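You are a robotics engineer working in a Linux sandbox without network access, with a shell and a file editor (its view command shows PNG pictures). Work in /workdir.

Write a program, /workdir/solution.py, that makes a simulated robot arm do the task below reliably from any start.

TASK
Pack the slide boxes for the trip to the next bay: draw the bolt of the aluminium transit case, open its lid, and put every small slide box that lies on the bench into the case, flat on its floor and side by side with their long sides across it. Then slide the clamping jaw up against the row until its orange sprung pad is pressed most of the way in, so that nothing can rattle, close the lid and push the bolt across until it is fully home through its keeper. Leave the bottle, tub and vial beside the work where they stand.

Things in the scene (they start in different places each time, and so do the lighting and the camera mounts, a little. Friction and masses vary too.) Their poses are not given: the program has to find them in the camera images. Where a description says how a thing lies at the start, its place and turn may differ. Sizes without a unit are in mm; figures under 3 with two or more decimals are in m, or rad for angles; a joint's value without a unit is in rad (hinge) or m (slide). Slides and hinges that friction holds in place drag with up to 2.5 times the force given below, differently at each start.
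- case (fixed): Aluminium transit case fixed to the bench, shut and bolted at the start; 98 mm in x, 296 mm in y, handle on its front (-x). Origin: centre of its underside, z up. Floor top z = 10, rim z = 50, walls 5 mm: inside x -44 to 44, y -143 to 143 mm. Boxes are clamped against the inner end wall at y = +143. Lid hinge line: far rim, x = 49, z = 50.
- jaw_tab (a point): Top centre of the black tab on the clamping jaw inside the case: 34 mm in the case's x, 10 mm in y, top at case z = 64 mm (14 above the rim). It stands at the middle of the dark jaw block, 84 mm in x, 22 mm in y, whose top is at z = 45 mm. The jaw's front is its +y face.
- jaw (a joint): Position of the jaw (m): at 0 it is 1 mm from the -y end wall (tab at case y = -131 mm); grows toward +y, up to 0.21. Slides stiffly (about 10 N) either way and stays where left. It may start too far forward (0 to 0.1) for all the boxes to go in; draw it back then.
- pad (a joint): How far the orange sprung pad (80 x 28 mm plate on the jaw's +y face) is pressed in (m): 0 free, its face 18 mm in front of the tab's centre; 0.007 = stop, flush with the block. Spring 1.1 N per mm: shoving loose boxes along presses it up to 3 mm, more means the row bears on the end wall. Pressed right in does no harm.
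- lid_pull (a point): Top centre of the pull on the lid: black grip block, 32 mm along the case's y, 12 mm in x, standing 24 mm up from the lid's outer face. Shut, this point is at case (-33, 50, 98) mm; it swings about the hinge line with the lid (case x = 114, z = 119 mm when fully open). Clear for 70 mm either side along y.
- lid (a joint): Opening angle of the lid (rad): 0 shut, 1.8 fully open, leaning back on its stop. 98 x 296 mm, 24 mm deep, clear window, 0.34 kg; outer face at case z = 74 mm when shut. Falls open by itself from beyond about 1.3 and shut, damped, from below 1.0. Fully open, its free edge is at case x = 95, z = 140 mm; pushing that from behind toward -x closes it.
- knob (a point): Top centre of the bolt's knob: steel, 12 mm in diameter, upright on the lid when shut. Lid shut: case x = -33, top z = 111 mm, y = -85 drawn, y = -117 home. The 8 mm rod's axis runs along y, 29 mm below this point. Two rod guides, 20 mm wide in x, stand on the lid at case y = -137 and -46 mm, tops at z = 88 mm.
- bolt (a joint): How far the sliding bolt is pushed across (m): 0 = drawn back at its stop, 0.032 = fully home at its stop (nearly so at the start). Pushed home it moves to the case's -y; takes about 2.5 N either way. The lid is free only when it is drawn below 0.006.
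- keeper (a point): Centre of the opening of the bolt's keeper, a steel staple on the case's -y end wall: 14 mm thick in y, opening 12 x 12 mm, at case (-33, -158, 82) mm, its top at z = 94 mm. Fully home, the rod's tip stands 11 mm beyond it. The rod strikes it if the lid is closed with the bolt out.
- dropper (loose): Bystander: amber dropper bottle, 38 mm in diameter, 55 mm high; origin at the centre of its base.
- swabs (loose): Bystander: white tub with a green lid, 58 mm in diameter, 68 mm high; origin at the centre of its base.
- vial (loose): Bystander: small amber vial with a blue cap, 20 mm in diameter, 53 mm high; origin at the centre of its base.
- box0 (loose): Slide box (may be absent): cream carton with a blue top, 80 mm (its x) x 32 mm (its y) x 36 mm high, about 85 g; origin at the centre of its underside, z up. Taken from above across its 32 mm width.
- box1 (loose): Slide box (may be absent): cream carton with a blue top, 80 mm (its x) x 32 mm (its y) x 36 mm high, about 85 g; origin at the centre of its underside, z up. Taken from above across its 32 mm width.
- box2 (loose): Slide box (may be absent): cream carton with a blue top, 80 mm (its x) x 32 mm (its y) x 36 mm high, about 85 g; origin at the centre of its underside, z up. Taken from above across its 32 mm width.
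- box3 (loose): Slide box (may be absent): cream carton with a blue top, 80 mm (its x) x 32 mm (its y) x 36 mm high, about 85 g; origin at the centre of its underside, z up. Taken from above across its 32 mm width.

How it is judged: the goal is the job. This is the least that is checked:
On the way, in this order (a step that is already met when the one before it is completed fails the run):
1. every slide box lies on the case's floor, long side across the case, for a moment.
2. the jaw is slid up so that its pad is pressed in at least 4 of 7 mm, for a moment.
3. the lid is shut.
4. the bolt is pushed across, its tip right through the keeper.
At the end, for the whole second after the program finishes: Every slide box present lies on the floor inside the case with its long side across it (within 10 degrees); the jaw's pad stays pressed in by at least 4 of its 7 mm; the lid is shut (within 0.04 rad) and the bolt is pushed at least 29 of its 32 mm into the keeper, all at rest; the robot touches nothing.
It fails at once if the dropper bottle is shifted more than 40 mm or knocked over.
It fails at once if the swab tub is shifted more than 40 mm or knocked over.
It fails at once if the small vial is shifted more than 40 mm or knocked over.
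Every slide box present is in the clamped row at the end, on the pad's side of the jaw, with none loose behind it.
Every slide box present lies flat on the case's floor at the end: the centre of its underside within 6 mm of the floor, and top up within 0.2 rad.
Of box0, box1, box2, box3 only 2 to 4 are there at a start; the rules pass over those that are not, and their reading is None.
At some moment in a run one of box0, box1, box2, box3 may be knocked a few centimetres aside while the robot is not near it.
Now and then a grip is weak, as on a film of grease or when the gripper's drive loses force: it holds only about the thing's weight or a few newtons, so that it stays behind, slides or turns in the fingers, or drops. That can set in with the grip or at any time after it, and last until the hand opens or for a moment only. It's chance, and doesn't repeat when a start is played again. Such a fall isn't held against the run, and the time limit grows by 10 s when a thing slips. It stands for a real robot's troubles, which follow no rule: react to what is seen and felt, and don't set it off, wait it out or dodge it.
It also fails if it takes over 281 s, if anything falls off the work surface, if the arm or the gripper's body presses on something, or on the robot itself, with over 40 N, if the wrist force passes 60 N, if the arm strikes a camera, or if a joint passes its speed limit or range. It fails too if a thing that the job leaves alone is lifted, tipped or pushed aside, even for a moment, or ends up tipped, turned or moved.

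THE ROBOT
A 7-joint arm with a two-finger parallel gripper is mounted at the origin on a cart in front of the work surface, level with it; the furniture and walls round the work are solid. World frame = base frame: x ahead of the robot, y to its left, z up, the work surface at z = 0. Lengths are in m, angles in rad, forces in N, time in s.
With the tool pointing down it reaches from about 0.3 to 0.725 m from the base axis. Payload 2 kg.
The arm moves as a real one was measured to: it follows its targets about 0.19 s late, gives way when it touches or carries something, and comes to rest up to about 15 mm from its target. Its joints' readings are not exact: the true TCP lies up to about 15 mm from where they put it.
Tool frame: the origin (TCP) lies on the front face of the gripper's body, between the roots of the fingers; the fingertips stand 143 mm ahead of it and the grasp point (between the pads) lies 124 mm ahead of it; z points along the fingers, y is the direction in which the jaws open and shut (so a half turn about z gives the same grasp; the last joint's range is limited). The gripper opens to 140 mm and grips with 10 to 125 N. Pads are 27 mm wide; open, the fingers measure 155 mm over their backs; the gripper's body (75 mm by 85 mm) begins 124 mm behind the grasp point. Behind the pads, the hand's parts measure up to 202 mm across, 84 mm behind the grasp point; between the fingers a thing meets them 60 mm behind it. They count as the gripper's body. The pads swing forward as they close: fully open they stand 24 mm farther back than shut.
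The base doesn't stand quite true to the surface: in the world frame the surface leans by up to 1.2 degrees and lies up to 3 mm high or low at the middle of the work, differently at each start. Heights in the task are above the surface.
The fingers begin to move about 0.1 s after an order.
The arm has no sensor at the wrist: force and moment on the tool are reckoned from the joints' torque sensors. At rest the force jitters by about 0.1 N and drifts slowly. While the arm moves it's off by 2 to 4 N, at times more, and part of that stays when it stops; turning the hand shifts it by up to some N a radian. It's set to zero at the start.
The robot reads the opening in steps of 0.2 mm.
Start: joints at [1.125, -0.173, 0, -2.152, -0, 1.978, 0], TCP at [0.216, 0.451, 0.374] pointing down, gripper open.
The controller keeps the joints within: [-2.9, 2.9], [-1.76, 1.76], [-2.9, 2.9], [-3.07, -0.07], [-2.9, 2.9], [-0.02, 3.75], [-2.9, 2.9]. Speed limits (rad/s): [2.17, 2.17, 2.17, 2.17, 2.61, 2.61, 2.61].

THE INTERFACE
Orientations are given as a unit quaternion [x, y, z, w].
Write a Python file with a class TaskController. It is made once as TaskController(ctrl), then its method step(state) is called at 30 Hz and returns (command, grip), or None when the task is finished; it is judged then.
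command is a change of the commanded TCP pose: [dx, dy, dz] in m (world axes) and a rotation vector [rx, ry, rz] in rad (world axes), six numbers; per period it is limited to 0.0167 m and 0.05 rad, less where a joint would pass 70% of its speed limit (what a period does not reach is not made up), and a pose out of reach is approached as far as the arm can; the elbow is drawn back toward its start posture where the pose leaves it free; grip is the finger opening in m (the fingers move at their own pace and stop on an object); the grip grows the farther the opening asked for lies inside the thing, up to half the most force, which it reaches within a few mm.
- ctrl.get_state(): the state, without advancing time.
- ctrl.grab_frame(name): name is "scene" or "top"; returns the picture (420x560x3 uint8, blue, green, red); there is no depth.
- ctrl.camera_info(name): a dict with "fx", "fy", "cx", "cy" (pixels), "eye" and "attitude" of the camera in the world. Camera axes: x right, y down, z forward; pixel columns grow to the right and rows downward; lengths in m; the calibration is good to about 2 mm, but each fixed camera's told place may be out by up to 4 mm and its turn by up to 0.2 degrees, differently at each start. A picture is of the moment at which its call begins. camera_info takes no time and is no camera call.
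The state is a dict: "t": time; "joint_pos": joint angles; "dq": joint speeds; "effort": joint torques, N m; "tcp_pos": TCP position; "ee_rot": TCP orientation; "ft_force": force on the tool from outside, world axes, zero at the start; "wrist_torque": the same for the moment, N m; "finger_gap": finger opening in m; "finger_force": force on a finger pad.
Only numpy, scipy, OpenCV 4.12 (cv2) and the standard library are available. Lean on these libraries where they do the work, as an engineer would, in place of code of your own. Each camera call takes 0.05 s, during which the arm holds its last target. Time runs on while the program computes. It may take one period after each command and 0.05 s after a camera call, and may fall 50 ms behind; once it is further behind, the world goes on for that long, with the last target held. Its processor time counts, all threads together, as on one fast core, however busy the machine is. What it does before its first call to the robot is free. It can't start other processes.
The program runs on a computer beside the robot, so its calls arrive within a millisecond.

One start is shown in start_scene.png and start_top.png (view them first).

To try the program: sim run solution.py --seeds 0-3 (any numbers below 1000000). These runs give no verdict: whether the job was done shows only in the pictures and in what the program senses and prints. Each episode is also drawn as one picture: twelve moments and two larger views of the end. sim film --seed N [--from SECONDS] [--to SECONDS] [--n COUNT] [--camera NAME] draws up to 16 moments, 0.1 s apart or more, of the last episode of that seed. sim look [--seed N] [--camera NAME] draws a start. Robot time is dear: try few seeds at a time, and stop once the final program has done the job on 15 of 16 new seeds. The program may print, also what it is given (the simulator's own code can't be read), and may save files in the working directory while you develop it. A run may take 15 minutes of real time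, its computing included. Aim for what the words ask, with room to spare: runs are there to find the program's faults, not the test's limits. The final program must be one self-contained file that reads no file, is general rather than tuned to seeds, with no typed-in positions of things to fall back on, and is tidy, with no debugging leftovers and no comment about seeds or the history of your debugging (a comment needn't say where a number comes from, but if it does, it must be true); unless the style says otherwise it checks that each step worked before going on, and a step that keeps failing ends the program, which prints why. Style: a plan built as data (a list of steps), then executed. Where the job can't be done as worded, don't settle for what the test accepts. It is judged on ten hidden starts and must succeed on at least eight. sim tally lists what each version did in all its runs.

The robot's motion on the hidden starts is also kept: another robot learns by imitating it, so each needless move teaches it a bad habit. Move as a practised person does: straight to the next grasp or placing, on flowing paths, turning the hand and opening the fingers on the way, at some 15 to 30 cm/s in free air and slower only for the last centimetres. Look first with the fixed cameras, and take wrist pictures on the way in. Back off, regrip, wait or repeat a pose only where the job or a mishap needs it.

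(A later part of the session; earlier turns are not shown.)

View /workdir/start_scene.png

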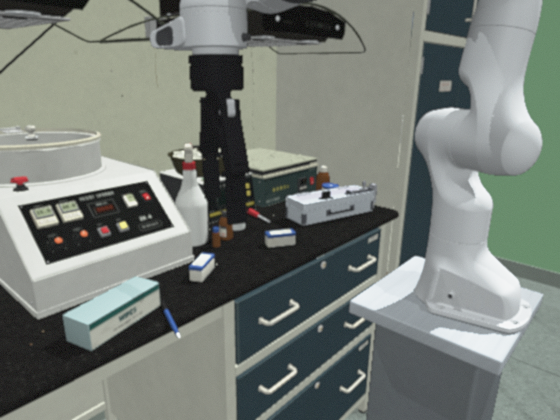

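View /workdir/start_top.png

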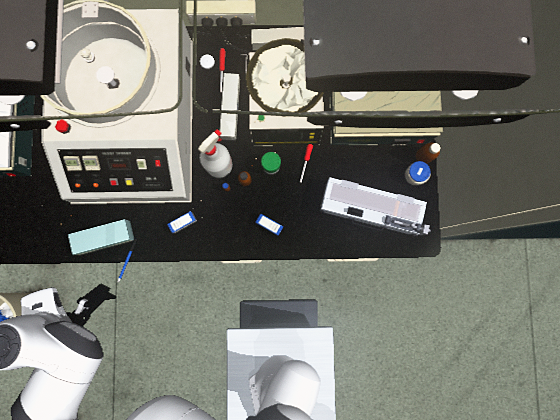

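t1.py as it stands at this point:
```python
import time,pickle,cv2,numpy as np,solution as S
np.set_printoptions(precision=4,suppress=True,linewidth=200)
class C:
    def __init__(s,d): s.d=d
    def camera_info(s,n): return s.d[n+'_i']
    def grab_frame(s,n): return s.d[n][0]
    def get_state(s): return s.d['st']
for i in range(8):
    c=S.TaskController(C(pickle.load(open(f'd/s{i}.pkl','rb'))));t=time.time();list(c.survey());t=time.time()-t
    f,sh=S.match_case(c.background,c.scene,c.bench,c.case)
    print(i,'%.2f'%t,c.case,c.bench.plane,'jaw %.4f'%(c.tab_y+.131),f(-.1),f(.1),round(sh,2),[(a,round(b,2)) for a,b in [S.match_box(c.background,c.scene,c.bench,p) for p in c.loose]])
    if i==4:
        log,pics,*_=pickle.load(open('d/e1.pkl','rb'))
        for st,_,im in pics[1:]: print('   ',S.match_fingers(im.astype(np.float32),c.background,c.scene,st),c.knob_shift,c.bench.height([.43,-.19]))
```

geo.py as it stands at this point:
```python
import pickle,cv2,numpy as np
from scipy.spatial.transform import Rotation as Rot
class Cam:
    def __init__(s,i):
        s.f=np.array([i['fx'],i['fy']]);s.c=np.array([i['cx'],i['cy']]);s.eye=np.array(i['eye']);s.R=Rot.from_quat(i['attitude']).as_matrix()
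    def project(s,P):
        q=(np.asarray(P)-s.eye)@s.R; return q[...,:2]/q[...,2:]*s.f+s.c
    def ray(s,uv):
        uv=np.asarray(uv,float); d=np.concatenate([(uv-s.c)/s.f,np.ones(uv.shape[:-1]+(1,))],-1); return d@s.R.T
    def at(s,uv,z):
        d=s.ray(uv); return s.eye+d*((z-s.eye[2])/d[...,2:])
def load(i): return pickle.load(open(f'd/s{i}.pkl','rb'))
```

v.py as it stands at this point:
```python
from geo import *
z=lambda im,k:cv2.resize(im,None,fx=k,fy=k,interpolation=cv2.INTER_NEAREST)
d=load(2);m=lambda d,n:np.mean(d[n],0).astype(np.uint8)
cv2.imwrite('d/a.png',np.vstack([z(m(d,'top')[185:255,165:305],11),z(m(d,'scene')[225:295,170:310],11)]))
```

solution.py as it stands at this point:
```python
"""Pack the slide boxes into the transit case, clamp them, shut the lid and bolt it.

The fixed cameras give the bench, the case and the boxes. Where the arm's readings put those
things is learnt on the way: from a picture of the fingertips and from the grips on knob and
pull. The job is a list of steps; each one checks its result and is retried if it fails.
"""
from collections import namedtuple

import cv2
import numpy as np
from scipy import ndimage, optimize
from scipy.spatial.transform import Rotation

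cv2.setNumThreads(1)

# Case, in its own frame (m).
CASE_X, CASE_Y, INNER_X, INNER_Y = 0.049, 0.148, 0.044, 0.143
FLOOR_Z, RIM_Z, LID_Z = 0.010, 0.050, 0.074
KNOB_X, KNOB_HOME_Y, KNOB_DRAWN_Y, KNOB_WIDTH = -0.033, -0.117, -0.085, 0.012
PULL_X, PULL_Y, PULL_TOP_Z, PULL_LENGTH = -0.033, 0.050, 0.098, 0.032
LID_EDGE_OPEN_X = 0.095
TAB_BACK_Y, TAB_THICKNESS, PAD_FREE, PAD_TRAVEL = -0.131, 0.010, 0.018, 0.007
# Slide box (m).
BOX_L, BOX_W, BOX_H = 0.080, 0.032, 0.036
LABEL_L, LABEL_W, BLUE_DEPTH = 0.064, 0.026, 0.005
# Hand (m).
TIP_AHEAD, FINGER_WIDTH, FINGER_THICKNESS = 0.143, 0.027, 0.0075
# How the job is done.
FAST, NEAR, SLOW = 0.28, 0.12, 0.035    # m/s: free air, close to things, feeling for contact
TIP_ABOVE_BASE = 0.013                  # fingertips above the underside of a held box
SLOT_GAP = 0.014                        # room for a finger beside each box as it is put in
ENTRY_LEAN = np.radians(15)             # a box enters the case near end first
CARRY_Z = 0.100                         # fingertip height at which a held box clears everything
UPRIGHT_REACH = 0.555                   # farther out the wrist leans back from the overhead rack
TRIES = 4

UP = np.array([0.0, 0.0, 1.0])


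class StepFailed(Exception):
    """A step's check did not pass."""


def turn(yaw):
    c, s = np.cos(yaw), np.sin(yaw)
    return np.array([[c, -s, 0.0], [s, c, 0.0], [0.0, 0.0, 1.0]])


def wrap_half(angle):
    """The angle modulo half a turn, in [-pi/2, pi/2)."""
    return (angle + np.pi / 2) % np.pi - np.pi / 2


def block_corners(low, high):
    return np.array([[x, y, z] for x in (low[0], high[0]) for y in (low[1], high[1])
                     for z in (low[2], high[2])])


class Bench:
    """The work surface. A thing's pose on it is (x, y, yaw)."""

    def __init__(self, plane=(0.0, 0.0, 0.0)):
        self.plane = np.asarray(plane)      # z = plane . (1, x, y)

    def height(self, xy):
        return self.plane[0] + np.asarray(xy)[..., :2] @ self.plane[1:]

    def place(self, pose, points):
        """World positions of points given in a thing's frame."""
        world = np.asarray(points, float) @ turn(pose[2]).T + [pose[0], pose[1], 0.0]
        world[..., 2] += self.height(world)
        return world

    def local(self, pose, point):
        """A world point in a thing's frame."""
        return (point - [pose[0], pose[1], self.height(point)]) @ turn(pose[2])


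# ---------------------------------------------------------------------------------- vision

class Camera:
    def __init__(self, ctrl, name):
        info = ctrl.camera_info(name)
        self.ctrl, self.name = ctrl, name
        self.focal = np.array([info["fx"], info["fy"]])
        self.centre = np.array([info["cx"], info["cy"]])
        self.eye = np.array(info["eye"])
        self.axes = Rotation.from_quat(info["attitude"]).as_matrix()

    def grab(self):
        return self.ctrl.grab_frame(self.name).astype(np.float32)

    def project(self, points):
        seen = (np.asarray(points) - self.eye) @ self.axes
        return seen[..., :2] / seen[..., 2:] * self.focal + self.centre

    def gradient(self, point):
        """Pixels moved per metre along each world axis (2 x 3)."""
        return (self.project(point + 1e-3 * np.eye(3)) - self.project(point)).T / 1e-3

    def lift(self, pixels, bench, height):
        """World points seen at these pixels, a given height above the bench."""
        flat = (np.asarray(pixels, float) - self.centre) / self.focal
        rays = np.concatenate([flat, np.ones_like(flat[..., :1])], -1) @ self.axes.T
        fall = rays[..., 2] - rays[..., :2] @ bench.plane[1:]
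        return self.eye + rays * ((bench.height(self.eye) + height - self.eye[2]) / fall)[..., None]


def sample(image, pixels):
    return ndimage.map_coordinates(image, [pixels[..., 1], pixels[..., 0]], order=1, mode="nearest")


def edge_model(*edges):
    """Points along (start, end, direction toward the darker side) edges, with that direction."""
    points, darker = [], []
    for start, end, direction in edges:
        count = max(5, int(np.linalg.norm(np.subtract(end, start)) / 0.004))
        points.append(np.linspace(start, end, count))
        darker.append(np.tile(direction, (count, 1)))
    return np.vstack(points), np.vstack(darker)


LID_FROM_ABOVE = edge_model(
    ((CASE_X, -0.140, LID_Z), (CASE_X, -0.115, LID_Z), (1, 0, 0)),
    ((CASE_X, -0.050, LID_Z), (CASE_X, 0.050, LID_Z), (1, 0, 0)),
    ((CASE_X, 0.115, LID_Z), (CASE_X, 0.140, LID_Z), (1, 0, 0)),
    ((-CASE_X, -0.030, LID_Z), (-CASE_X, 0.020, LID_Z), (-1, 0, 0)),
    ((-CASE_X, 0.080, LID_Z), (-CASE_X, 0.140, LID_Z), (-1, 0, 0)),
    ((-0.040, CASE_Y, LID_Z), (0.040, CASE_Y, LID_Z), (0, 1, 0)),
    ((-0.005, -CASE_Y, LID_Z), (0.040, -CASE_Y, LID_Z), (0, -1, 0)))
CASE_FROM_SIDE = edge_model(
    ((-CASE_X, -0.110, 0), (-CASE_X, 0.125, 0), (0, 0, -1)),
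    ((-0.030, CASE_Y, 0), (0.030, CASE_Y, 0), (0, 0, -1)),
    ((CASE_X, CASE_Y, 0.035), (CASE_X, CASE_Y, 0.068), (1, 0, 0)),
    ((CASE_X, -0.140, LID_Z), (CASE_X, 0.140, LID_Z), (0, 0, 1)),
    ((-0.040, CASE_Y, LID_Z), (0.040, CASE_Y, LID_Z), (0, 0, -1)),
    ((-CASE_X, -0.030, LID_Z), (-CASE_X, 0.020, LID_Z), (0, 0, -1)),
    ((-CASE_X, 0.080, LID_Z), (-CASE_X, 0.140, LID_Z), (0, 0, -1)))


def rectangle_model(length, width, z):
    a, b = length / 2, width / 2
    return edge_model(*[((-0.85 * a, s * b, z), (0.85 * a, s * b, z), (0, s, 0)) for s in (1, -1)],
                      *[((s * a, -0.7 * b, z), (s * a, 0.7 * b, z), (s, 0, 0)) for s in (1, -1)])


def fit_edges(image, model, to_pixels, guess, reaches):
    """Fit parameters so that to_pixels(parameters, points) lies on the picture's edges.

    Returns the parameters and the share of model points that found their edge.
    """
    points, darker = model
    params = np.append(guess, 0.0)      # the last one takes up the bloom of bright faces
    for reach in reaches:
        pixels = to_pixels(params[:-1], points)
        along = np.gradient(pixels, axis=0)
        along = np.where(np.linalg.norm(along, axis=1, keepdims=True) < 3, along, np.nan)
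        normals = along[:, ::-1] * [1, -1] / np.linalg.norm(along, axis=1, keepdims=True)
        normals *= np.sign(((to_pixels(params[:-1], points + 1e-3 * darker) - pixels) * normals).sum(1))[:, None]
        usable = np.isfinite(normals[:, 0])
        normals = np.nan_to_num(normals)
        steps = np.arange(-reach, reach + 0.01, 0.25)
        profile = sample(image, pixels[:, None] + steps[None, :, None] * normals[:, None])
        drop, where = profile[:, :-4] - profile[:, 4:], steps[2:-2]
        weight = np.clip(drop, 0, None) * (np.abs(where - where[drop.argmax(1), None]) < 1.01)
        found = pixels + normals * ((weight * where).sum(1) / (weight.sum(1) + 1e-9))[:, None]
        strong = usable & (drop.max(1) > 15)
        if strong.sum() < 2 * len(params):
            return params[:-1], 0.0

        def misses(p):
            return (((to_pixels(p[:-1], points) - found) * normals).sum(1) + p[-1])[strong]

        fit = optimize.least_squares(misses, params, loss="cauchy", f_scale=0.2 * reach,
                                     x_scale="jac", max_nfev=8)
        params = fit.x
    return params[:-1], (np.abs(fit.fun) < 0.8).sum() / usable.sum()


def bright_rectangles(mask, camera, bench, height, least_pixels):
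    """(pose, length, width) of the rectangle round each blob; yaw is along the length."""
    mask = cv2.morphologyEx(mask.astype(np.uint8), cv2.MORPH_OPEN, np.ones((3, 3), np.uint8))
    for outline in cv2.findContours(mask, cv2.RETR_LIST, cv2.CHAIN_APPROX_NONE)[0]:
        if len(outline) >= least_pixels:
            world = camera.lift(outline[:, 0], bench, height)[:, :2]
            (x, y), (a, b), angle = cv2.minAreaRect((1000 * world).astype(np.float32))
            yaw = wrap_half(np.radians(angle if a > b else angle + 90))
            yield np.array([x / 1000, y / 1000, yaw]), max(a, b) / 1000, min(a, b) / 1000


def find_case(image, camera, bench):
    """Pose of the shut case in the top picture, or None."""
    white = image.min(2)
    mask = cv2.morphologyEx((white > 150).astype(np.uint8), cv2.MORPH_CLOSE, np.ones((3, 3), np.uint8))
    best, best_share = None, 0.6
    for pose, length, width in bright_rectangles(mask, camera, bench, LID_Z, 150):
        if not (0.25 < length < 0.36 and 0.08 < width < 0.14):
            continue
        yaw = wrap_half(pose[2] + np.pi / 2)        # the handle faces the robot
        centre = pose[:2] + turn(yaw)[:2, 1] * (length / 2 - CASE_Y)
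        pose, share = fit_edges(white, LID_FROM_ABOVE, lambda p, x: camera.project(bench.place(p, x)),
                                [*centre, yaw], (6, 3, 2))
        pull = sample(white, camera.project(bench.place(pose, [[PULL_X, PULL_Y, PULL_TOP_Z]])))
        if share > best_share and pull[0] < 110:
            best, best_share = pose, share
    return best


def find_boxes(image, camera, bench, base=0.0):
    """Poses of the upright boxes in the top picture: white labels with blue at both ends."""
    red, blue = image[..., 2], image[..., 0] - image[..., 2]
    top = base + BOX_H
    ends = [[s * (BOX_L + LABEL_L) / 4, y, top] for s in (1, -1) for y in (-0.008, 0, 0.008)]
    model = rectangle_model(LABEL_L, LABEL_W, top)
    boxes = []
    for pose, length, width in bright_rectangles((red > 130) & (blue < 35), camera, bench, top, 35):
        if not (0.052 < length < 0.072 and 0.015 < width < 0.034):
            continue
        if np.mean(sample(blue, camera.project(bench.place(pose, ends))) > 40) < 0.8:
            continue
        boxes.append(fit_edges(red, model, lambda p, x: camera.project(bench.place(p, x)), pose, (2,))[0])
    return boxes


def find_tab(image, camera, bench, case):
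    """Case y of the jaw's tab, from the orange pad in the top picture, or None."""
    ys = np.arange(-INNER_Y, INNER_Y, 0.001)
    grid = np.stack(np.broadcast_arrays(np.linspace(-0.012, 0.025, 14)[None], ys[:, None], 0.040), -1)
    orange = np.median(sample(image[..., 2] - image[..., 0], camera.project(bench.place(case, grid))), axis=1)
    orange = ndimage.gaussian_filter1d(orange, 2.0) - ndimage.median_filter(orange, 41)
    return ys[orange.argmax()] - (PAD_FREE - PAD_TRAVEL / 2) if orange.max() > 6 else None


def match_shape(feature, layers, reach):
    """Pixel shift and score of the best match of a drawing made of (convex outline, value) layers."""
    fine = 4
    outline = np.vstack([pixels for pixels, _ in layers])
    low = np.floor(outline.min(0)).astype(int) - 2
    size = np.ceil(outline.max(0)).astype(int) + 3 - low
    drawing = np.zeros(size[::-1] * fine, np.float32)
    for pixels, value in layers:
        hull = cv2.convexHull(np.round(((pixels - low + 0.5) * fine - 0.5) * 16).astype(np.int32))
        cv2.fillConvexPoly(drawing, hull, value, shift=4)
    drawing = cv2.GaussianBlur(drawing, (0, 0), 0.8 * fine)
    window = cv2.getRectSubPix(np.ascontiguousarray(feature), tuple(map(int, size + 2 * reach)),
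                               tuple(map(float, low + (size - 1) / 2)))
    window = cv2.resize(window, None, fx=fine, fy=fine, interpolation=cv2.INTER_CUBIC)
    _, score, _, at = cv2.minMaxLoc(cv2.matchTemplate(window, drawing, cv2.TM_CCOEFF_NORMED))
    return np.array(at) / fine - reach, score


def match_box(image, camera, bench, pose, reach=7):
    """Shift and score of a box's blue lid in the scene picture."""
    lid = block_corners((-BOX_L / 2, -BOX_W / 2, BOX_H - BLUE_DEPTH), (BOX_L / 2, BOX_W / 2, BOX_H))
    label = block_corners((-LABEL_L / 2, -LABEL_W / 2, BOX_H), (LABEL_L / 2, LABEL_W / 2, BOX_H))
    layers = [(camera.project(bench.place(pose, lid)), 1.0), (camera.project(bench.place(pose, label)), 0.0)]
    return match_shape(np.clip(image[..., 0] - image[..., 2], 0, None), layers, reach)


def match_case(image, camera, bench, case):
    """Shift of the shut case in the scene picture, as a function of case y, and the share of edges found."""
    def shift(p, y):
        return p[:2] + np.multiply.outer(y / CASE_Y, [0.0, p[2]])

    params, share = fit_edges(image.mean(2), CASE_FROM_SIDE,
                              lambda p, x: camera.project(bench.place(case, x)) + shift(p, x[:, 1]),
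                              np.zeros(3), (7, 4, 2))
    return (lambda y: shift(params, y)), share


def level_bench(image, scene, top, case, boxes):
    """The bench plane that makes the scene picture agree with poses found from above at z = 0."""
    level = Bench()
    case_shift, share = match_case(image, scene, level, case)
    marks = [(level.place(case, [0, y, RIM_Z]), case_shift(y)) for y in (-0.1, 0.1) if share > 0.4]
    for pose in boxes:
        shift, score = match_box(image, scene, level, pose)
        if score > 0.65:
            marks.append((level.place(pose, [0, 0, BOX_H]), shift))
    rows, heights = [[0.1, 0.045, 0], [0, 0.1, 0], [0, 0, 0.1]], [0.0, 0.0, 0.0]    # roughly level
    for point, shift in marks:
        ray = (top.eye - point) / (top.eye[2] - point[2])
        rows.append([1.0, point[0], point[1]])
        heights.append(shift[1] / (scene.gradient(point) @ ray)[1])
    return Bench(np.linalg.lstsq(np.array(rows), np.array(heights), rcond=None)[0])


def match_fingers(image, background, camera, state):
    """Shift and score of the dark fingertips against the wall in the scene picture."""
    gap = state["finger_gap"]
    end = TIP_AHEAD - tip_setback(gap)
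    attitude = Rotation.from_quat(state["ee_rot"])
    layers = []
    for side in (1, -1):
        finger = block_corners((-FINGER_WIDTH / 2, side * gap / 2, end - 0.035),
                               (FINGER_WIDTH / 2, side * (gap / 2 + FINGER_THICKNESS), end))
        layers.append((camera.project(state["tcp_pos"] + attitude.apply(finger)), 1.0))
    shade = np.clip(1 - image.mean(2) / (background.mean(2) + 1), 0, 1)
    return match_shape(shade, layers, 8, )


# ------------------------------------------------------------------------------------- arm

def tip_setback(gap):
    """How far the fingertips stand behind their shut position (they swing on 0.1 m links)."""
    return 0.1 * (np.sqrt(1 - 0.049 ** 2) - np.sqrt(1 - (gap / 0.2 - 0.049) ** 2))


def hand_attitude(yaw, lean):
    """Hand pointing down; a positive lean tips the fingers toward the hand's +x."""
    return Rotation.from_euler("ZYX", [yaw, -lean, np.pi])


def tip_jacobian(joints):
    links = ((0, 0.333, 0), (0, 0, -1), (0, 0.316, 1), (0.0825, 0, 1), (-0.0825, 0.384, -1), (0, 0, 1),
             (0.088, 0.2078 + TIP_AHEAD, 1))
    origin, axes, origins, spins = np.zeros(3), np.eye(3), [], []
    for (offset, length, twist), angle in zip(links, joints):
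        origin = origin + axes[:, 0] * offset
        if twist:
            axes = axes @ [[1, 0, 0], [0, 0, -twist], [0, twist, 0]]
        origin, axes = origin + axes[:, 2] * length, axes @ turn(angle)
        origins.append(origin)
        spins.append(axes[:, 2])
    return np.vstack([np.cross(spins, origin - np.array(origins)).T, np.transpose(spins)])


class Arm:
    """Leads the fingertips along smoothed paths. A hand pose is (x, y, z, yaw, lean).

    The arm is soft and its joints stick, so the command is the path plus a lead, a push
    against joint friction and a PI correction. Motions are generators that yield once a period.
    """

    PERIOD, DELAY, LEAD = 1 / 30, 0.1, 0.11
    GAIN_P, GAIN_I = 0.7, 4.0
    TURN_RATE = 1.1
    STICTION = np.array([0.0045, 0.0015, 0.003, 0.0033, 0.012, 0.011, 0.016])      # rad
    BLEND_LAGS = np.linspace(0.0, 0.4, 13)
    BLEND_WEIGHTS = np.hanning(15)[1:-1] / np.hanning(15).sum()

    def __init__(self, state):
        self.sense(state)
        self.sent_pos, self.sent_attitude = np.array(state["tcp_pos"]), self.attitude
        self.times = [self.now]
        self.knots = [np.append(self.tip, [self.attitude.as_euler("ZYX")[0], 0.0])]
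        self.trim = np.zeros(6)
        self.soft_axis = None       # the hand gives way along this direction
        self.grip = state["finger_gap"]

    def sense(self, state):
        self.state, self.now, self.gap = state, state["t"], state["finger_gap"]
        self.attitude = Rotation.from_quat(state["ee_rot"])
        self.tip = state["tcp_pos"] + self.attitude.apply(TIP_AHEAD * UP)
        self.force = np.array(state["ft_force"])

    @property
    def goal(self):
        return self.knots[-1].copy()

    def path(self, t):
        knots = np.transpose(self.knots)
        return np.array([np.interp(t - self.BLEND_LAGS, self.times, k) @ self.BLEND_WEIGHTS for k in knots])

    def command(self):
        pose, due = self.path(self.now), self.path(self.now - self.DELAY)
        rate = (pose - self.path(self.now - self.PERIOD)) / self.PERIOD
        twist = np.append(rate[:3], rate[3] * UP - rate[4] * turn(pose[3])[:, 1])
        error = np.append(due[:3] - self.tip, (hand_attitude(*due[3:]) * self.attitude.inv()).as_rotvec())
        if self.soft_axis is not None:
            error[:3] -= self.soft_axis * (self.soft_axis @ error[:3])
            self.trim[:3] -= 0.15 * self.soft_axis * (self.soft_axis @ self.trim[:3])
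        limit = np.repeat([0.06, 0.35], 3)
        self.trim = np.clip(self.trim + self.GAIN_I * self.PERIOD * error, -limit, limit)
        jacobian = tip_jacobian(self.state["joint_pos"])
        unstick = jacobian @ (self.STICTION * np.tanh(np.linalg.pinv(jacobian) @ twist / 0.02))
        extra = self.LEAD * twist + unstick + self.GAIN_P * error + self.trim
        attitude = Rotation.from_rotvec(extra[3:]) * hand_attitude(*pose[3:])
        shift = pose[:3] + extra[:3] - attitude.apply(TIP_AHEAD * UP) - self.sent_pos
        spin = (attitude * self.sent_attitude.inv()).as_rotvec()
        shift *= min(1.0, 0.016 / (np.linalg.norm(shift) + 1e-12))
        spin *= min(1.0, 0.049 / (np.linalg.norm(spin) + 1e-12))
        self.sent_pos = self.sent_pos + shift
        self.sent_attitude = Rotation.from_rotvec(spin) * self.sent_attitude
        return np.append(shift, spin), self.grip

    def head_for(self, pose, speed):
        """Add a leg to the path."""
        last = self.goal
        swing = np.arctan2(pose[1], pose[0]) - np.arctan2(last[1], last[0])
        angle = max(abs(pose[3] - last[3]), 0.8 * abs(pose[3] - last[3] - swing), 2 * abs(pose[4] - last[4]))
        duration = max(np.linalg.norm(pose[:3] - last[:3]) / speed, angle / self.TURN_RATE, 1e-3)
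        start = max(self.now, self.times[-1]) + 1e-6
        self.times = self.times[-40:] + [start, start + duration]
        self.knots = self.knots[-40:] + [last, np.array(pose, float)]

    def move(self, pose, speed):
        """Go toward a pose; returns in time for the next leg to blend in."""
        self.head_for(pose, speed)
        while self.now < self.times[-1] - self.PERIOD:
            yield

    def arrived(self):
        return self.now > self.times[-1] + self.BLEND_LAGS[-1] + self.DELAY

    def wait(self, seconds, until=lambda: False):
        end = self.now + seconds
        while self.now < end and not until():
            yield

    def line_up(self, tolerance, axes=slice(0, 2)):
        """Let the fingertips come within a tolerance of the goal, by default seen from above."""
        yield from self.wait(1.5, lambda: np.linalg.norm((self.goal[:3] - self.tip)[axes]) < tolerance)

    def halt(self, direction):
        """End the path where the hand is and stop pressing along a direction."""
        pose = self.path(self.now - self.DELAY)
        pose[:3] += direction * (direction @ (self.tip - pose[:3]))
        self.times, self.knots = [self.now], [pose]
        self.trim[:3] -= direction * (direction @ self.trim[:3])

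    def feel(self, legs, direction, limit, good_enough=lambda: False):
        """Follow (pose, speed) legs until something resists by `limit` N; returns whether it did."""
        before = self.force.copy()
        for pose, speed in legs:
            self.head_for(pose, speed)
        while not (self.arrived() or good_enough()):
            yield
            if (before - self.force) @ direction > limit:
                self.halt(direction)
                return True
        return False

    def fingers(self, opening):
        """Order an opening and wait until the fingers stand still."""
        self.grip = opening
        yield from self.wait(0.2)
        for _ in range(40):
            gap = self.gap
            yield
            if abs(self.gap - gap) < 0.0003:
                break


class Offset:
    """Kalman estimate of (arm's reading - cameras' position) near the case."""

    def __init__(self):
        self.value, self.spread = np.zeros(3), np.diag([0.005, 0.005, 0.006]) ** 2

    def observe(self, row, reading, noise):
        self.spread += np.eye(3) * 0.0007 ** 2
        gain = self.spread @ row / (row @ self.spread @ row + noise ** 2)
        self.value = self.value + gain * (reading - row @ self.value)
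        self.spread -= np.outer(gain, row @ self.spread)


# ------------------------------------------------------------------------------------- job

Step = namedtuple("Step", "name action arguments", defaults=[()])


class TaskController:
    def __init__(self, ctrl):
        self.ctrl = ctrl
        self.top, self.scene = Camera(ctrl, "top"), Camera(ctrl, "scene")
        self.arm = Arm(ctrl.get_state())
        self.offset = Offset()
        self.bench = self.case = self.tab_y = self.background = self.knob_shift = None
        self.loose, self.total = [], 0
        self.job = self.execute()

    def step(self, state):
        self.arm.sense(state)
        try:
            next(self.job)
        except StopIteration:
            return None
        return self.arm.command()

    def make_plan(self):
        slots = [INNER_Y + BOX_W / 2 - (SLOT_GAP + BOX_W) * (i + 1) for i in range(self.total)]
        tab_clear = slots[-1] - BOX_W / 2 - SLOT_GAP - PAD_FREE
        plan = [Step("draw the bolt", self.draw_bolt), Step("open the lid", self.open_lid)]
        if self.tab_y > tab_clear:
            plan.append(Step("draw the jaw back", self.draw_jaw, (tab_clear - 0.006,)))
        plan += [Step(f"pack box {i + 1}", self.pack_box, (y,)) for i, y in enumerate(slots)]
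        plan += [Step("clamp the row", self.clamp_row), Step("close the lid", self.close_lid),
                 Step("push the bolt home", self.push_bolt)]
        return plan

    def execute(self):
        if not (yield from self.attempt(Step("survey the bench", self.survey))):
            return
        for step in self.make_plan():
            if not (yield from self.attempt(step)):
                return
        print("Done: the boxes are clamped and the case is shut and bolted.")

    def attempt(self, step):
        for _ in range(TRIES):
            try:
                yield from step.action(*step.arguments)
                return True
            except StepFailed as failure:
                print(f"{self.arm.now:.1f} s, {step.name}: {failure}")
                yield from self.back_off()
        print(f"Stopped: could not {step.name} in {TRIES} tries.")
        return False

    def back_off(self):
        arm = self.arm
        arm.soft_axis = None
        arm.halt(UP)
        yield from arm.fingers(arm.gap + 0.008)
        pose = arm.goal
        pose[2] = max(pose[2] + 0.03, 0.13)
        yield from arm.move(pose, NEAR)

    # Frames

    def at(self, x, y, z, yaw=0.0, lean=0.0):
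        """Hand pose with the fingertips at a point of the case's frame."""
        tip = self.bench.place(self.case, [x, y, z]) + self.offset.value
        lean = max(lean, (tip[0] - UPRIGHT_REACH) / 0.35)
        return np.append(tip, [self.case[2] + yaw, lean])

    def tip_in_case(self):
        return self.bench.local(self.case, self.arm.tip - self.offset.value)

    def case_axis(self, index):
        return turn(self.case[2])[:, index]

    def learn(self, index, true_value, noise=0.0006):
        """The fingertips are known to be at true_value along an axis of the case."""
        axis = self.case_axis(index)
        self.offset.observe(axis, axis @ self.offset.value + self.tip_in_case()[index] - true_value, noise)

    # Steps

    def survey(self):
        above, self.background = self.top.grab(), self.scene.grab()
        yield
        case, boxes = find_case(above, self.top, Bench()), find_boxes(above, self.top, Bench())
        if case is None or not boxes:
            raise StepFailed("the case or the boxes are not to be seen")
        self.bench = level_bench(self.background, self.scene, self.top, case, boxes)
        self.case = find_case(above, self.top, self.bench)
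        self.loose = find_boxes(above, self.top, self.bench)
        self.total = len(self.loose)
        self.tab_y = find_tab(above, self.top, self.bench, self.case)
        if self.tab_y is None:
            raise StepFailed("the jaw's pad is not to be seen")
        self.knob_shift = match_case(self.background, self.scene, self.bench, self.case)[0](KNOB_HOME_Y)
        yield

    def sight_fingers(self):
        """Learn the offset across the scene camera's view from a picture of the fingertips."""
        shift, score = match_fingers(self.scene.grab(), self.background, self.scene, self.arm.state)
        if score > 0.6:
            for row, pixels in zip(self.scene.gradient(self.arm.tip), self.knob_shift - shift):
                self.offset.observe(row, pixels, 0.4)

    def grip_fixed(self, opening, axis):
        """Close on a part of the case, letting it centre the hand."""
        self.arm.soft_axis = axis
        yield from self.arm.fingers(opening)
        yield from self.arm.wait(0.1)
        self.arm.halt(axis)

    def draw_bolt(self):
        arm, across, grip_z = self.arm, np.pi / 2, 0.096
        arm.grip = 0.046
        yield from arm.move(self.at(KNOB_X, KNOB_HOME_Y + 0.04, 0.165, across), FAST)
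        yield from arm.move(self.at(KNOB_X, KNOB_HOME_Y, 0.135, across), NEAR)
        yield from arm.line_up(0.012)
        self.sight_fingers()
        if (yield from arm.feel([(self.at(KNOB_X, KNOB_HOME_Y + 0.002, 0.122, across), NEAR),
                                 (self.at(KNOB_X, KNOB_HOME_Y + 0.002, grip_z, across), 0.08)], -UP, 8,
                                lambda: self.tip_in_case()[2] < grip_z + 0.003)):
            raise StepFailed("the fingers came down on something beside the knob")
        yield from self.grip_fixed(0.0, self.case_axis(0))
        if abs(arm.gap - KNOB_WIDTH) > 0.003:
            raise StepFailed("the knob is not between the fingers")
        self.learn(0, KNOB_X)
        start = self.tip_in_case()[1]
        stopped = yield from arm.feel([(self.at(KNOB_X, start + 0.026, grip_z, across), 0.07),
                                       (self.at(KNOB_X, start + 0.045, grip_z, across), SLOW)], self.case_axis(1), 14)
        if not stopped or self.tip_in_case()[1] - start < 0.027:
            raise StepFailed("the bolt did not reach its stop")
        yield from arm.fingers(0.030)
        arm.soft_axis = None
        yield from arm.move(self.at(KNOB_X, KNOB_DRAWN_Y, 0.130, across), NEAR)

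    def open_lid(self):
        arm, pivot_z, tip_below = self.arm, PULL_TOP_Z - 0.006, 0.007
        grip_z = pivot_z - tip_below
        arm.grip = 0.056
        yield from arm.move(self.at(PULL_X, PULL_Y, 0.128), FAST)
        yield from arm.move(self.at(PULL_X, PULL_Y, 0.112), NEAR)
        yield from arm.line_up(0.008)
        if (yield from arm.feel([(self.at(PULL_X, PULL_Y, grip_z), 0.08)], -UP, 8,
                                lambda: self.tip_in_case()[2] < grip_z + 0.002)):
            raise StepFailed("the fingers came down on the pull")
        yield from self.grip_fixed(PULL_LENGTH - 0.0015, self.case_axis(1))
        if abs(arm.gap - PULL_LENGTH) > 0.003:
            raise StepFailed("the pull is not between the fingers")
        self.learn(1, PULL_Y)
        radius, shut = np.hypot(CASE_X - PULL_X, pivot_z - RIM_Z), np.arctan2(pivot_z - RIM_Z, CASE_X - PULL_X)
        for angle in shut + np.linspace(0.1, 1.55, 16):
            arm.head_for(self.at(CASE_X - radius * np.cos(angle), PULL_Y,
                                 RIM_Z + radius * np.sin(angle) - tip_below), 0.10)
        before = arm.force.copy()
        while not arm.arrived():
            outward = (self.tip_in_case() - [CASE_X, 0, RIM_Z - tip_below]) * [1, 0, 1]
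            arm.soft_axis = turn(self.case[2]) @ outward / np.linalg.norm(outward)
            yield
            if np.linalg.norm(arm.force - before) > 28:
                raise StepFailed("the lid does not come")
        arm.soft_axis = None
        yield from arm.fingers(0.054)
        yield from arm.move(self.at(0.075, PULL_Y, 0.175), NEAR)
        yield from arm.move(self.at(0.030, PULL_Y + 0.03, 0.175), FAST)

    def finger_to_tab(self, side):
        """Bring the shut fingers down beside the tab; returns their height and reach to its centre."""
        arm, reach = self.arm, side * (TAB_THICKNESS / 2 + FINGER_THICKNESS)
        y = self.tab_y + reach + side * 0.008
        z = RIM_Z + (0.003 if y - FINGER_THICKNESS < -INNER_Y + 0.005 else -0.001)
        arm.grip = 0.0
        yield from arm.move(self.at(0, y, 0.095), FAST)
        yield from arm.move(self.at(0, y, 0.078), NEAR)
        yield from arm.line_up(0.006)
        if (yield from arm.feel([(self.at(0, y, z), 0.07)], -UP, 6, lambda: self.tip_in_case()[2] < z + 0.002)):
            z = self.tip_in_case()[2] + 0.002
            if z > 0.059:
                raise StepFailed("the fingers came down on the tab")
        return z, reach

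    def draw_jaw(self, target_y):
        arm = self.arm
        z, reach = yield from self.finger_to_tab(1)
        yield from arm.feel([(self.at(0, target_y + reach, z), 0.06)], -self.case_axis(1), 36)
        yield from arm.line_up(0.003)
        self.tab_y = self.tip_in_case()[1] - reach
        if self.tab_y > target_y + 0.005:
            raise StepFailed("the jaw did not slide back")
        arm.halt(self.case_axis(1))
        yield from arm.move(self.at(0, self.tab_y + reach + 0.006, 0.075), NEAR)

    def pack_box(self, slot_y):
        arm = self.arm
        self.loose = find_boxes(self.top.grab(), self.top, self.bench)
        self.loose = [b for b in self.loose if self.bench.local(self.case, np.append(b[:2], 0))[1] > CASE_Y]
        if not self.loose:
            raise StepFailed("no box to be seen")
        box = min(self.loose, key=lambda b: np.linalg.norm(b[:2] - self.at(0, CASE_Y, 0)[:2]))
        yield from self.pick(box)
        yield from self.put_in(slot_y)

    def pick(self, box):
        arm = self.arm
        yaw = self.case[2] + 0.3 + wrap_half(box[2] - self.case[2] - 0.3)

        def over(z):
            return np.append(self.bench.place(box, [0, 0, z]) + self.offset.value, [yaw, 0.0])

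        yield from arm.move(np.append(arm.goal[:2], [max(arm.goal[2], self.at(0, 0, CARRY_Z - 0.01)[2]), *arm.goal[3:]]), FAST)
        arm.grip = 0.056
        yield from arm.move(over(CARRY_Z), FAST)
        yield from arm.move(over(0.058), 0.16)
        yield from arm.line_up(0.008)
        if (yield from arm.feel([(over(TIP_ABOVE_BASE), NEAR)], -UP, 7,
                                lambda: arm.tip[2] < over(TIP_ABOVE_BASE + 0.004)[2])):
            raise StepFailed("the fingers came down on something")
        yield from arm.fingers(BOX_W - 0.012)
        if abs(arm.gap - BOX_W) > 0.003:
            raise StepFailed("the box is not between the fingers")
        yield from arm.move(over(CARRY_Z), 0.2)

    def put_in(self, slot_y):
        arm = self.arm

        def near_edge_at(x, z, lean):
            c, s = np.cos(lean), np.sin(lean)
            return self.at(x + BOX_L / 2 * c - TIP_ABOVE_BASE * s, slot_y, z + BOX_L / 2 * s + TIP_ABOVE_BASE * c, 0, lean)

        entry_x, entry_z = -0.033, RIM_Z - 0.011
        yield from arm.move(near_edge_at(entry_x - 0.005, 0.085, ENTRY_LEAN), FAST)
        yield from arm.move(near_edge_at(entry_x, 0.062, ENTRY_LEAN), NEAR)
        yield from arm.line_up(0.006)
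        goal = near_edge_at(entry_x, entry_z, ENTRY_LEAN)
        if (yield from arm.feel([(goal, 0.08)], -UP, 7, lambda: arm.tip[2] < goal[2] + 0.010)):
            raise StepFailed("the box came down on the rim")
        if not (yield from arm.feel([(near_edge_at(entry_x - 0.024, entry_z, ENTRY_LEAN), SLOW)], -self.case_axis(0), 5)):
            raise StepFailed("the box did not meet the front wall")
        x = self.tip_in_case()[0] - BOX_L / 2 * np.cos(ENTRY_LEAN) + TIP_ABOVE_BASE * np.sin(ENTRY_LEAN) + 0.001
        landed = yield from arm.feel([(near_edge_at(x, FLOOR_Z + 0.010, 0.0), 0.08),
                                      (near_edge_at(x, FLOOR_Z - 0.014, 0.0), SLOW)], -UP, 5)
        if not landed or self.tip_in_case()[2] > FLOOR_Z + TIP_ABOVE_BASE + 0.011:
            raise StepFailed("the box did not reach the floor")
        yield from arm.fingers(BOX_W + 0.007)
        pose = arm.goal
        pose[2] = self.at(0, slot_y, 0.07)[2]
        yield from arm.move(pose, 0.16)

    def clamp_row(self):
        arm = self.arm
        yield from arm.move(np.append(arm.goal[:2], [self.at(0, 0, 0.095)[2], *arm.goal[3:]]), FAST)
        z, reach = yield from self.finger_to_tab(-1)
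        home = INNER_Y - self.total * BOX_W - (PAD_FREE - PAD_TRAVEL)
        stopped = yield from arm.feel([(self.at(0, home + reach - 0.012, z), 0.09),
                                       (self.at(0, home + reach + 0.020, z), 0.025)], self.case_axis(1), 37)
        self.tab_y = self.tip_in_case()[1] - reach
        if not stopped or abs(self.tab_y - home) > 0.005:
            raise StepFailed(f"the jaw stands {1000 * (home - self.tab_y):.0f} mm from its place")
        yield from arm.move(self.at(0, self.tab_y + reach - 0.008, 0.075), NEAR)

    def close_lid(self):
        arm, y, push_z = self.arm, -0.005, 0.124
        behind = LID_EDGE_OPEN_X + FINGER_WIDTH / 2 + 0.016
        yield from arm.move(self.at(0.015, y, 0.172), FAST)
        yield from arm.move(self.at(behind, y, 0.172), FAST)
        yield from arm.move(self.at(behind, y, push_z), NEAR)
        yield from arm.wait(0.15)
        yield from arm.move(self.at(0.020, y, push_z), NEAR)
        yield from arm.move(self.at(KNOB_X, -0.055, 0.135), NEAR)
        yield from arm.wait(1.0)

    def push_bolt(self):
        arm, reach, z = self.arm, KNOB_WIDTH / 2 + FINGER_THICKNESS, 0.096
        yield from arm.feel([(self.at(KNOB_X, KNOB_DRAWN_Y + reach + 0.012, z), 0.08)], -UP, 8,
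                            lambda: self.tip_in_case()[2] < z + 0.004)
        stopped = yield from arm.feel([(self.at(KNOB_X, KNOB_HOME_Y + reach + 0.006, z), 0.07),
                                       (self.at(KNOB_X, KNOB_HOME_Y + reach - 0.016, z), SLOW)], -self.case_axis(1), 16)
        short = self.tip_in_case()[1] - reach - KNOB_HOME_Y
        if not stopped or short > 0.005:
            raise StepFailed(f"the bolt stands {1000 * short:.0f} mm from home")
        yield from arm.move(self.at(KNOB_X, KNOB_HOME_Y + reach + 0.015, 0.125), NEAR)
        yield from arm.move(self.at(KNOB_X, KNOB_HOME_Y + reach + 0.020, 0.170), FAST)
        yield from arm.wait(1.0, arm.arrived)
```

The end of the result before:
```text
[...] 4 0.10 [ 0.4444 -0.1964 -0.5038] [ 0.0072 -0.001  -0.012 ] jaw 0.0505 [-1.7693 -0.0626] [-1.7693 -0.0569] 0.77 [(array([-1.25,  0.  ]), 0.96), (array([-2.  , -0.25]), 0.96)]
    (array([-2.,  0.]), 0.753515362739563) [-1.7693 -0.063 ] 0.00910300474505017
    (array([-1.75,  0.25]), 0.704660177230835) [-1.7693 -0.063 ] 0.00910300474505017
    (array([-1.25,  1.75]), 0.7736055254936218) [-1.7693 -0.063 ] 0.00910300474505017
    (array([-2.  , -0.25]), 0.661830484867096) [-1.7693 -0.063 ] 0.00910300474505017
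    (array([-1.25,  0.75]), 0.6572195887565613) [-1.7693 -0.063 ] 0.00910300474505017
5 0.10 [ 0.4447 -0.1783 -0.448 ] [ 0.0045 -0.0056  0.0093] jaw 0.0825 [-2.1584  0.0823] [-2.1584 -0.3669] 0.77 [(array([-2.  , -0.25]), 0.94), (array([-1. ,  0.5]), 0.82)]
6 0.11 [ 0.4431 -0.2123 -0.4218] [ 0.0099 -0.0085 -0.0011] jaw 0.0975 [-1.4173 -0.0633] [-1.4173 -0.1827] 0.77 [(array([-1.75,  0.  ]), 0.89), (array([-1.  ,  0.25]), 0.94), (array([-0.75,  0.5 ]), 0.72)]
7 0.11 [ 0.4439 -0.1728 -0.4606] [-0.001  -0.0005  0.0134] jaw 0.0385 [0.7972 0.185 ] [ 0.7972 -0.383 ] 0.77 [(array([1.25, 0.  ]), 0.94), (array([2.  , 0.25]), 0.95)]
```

```bash
cd /workdir; python3 - <<'E'
s=open('solution.py').read()
s=s.replace('''def match_shape(feature, layers, reach):
    """Pixel shift and score of the best match of a drawing made of (convex outline, value) layers."""
    fine = 4
    outline = np.vstack([pixels for pixels, _ in layers])
    low = np.floor(outline.min(0)).astype(int) - 2
''','''def match_shape(feature, layers, reach, cut_top=0):
    """Pixel shift and score of the best match of a drawing made of (convex outline, value) layers."""
    fine = 4
    outline = np.vstack([pixels for pixels, _ in layers])
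    low = np.floor(outline.min(0)).astype(int) - 2 + [0, cut_top]
''').replace("end - 0.035)","end - 0.050)").replace("layers, 8, )","layers, 8, cut_top=10)")
open('solution.py','w').write(s)
E
python3 t1.py | grep '^   '; cat > v.py <<'E'
from geo import *
import solution as S
log,pics,case,ti,si=pickle.load(open('d/e1.pkl','rb'));C=Cam(si);o=[]
for st,_,im in [pics[i] for i in(1,2,4)]:
    R=Rot.from_quat(st['ee_rot']);g=st['finger_gap'];e=.143-S.tip_setback(g)
    P=np.vstack([S.block_corners((-.0135,s*g/2,e-.03),(.0135,s*(g/2+.0075),e)) for s in(1,-1)]);uv=C.project(st['tcp_pos']+R.apply(P))
    c=uv.mean(0).astype(int)-[20,30];z=cv2.resize(im[c[1]:c[1]+50,c[0]:c[0]+40],None,fx=14,fy=14,interpolation=cv2.INTER_CUBIC)
    for q in uv: cv2.circle(z,tuple(((q-c+.5+[-1.77,0])*14).astype(int)),3,(0,0,255),-1)
    o.append(z)
cv2.imwrite('d/a.png',np.hstack(o))
E
python3 v.py
```

View /workdir/d/a.png

```text
    (array([-2.25,  0.25]), 0.954772412776947) [-1.7693 -0.063 ] 0.00910300474505017
    (array([-1.75,  0.5 ]), 0.960263729095459) [-1.7693 -0.063 ] 0.00910300474505017
    (array([-1.5 ,  1.75]), 0.9043697714805603) [-1.7693 -0.063 ] 0.00910300474505017
    (array([-2.,  0.]), 0.9615921378135681) [-1.7693 -0.063 ] 0.00910300474505017
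    (array([-1.5,  1. ]), 0.8529930114746094) [-1.7693 -0.063 ] 0.00910300474505017
```

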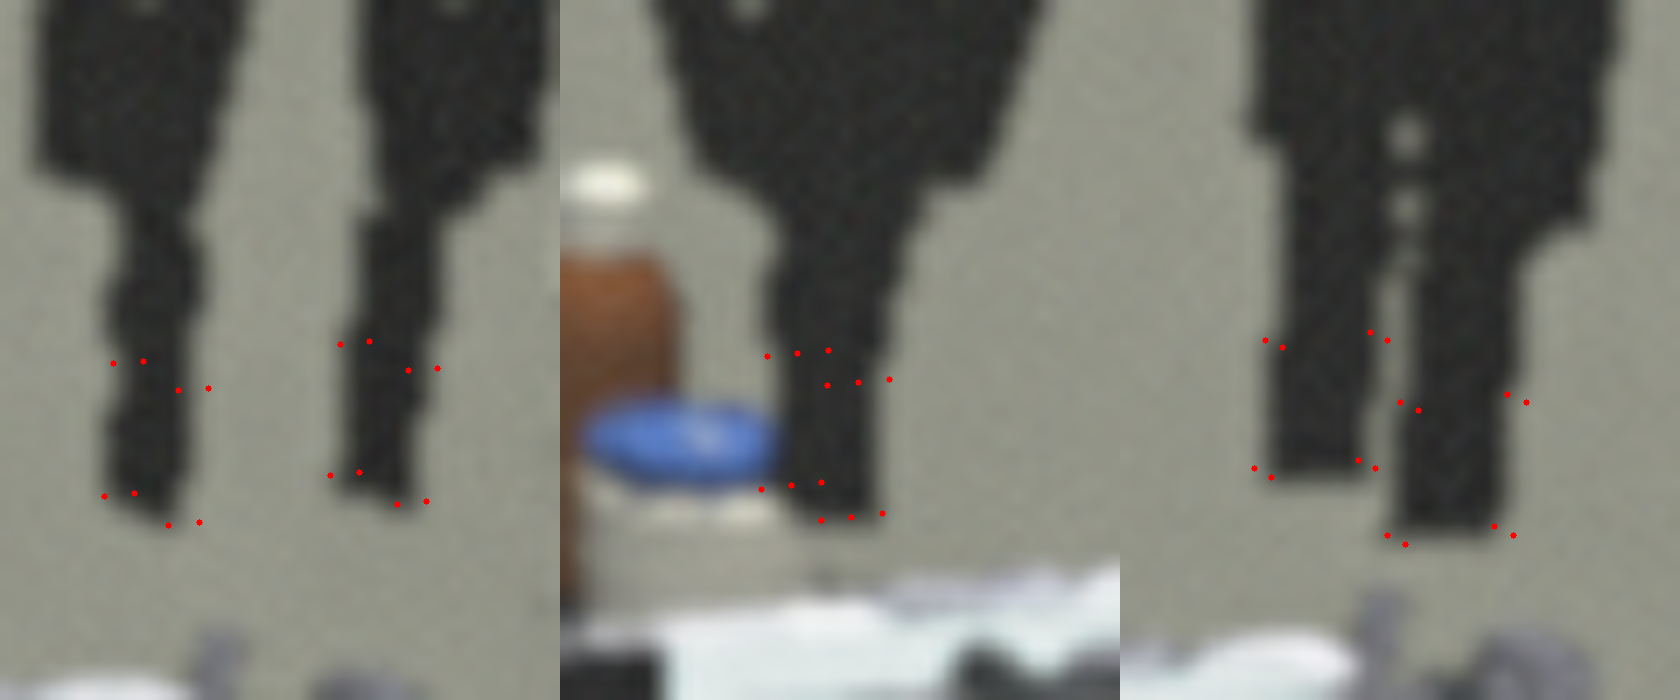

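```bash
cd /workdir; cat > wrap_tail.py <<'E'

import pickle, hashlib, time as _time
_Base = TaskController
class TaskController(_Base):
    def __init__(s, ctrl):
        s.log, s.pics, s.events = [], [], []
        s.key = hashlib.md5(str(ctrl.camera_info('top')).encode()).hexdigest()[:6]
        class P:
            def __getattr__(p, n): return getattr(ctrl, n)
            def grab_frame(p, n):
                im = ctrl.grab_frame(n); s.pics.append((s.arm.now, n, im, s.arm.state)); return im
        super().__init__(P())
        feel = s.arm.feel
        def f(legs, d, lim, *a, **k):
            t0 = s.arm.now; r = yield from feel(legs, d, lim, *a, **k)
            if r: print('   %.1f-%.1f feel' % (t0, s.arm.now), (d @ turn(s.case[2])).round(1), (s.tip_in_case()*1e3).round(1), 'gap %.1f' % (s.arm.gap*1e3))
            return r
        s.arm.feel = f
    def attempt(s, step):
        if step.name[:4] in('draw','open','pack'): print('%.1f' % s.arm.now, step.name, (s.offset.value*1e3).round(1), s.total, s.tab_y and round(s.tab_y+.131,3))
        else: print('%.1f' % s.arm.now, step.name)
        return (yield from super().attempt(step))
    def step(s, st):
        try:
            r = super().step(st)
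        except Exception:
            import traceback; print(traceback.format_exc()); r = None
        if r is not None and s.case is not None:
            a = s.arm; R = turn(s.case[2]); due = a.path(a.now - a.DELAY)
            s.log.append(dict(t=a.now, tip=s.tip_in_case(), err=(a.tip-due[:3]) @ R, f=a.force @ R, m=st['wrist_torque'] @ R, trim=a.trim[:3] @ R, gap=a.gap, ff=st['finger_force'], q=st['joint_pos'], w=a.tip,
                 rerr=(a.attitude*hand_attitude(*due[3:]).inv()).as_rotvec() @ R, due=due))
        if r is None:
            s.top.grab(); s.scene.grab()
            print('key', s.key)
            pickle.dump(dict(log=s.log, pics=s.pics, case=s.case, plane=s.bench and s.bench.plane, top_i=s.ctrl.camera_info('top'), scene_i=s.ctrl.camera_info('scene')), open('/workdir/d/r_%s.pkl' % s.key, 'wb'))
        return r
E
cat > go.sh <<'E'
cat solution.py wrap_tail.py > dev.py; sim run dev.py --seeds $1
E
cat > lg.py <<'E'
import pickle,sys,numpy as np
d=pickle.load(open(f'd/r_{sys.argv[1]}.pkl','rb'));a,b,n=float(sys.argv[2]),float(sys.argv[3]),int(sys.argv[4])
F=lambda v,k=1:' '.join('%5.1f'%(x*k) for x in v)
print('t | tip | err | rerr | force | trim | gap ff')
for l in [l for l in d['log'] if a<=l['t']<=b][::n]:
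    print('%.2f'%l['t'],' '.join('%4.0f'%(x*1e3) for x in l['tip']),F(l['err'],1e3),F(l['rerr'],57.3),F(l['f']),' '.join('%3.0f'%(x*1e3) for x in l['trim']),'%.1f %.0f'%(l['gap']*1e3,l['ff']),sep='|')
E
sh go.sh 4
```

```text
seed 4: ran (13.77 s, 0.07 s of it while the program computed)
  peaks (forces smoothed over 0.04 s; joint_speed as a share of its limit): {'wrist_N': 16.39, 'joint_speed': 0.44}
  printed:
    0.0 survey the bench
    0.2 draw the bolt [0. 0. 0.] 2 0.051
    4.5 s, draw the bolt: the knob is not between the fingers
    6.9 s, draw the bolt: the knob is not between the fingers
    9.4 s, draw the bolt: the knob is not between the fingers
    11.9 s, draw the bolt: the knob is not between the fingers
    Stopped: could not draw the bolt in 4 tries.
    key cf5dee
seed 4 drawn, picture: /workdir/pics/film_10_4.png
1 run
```

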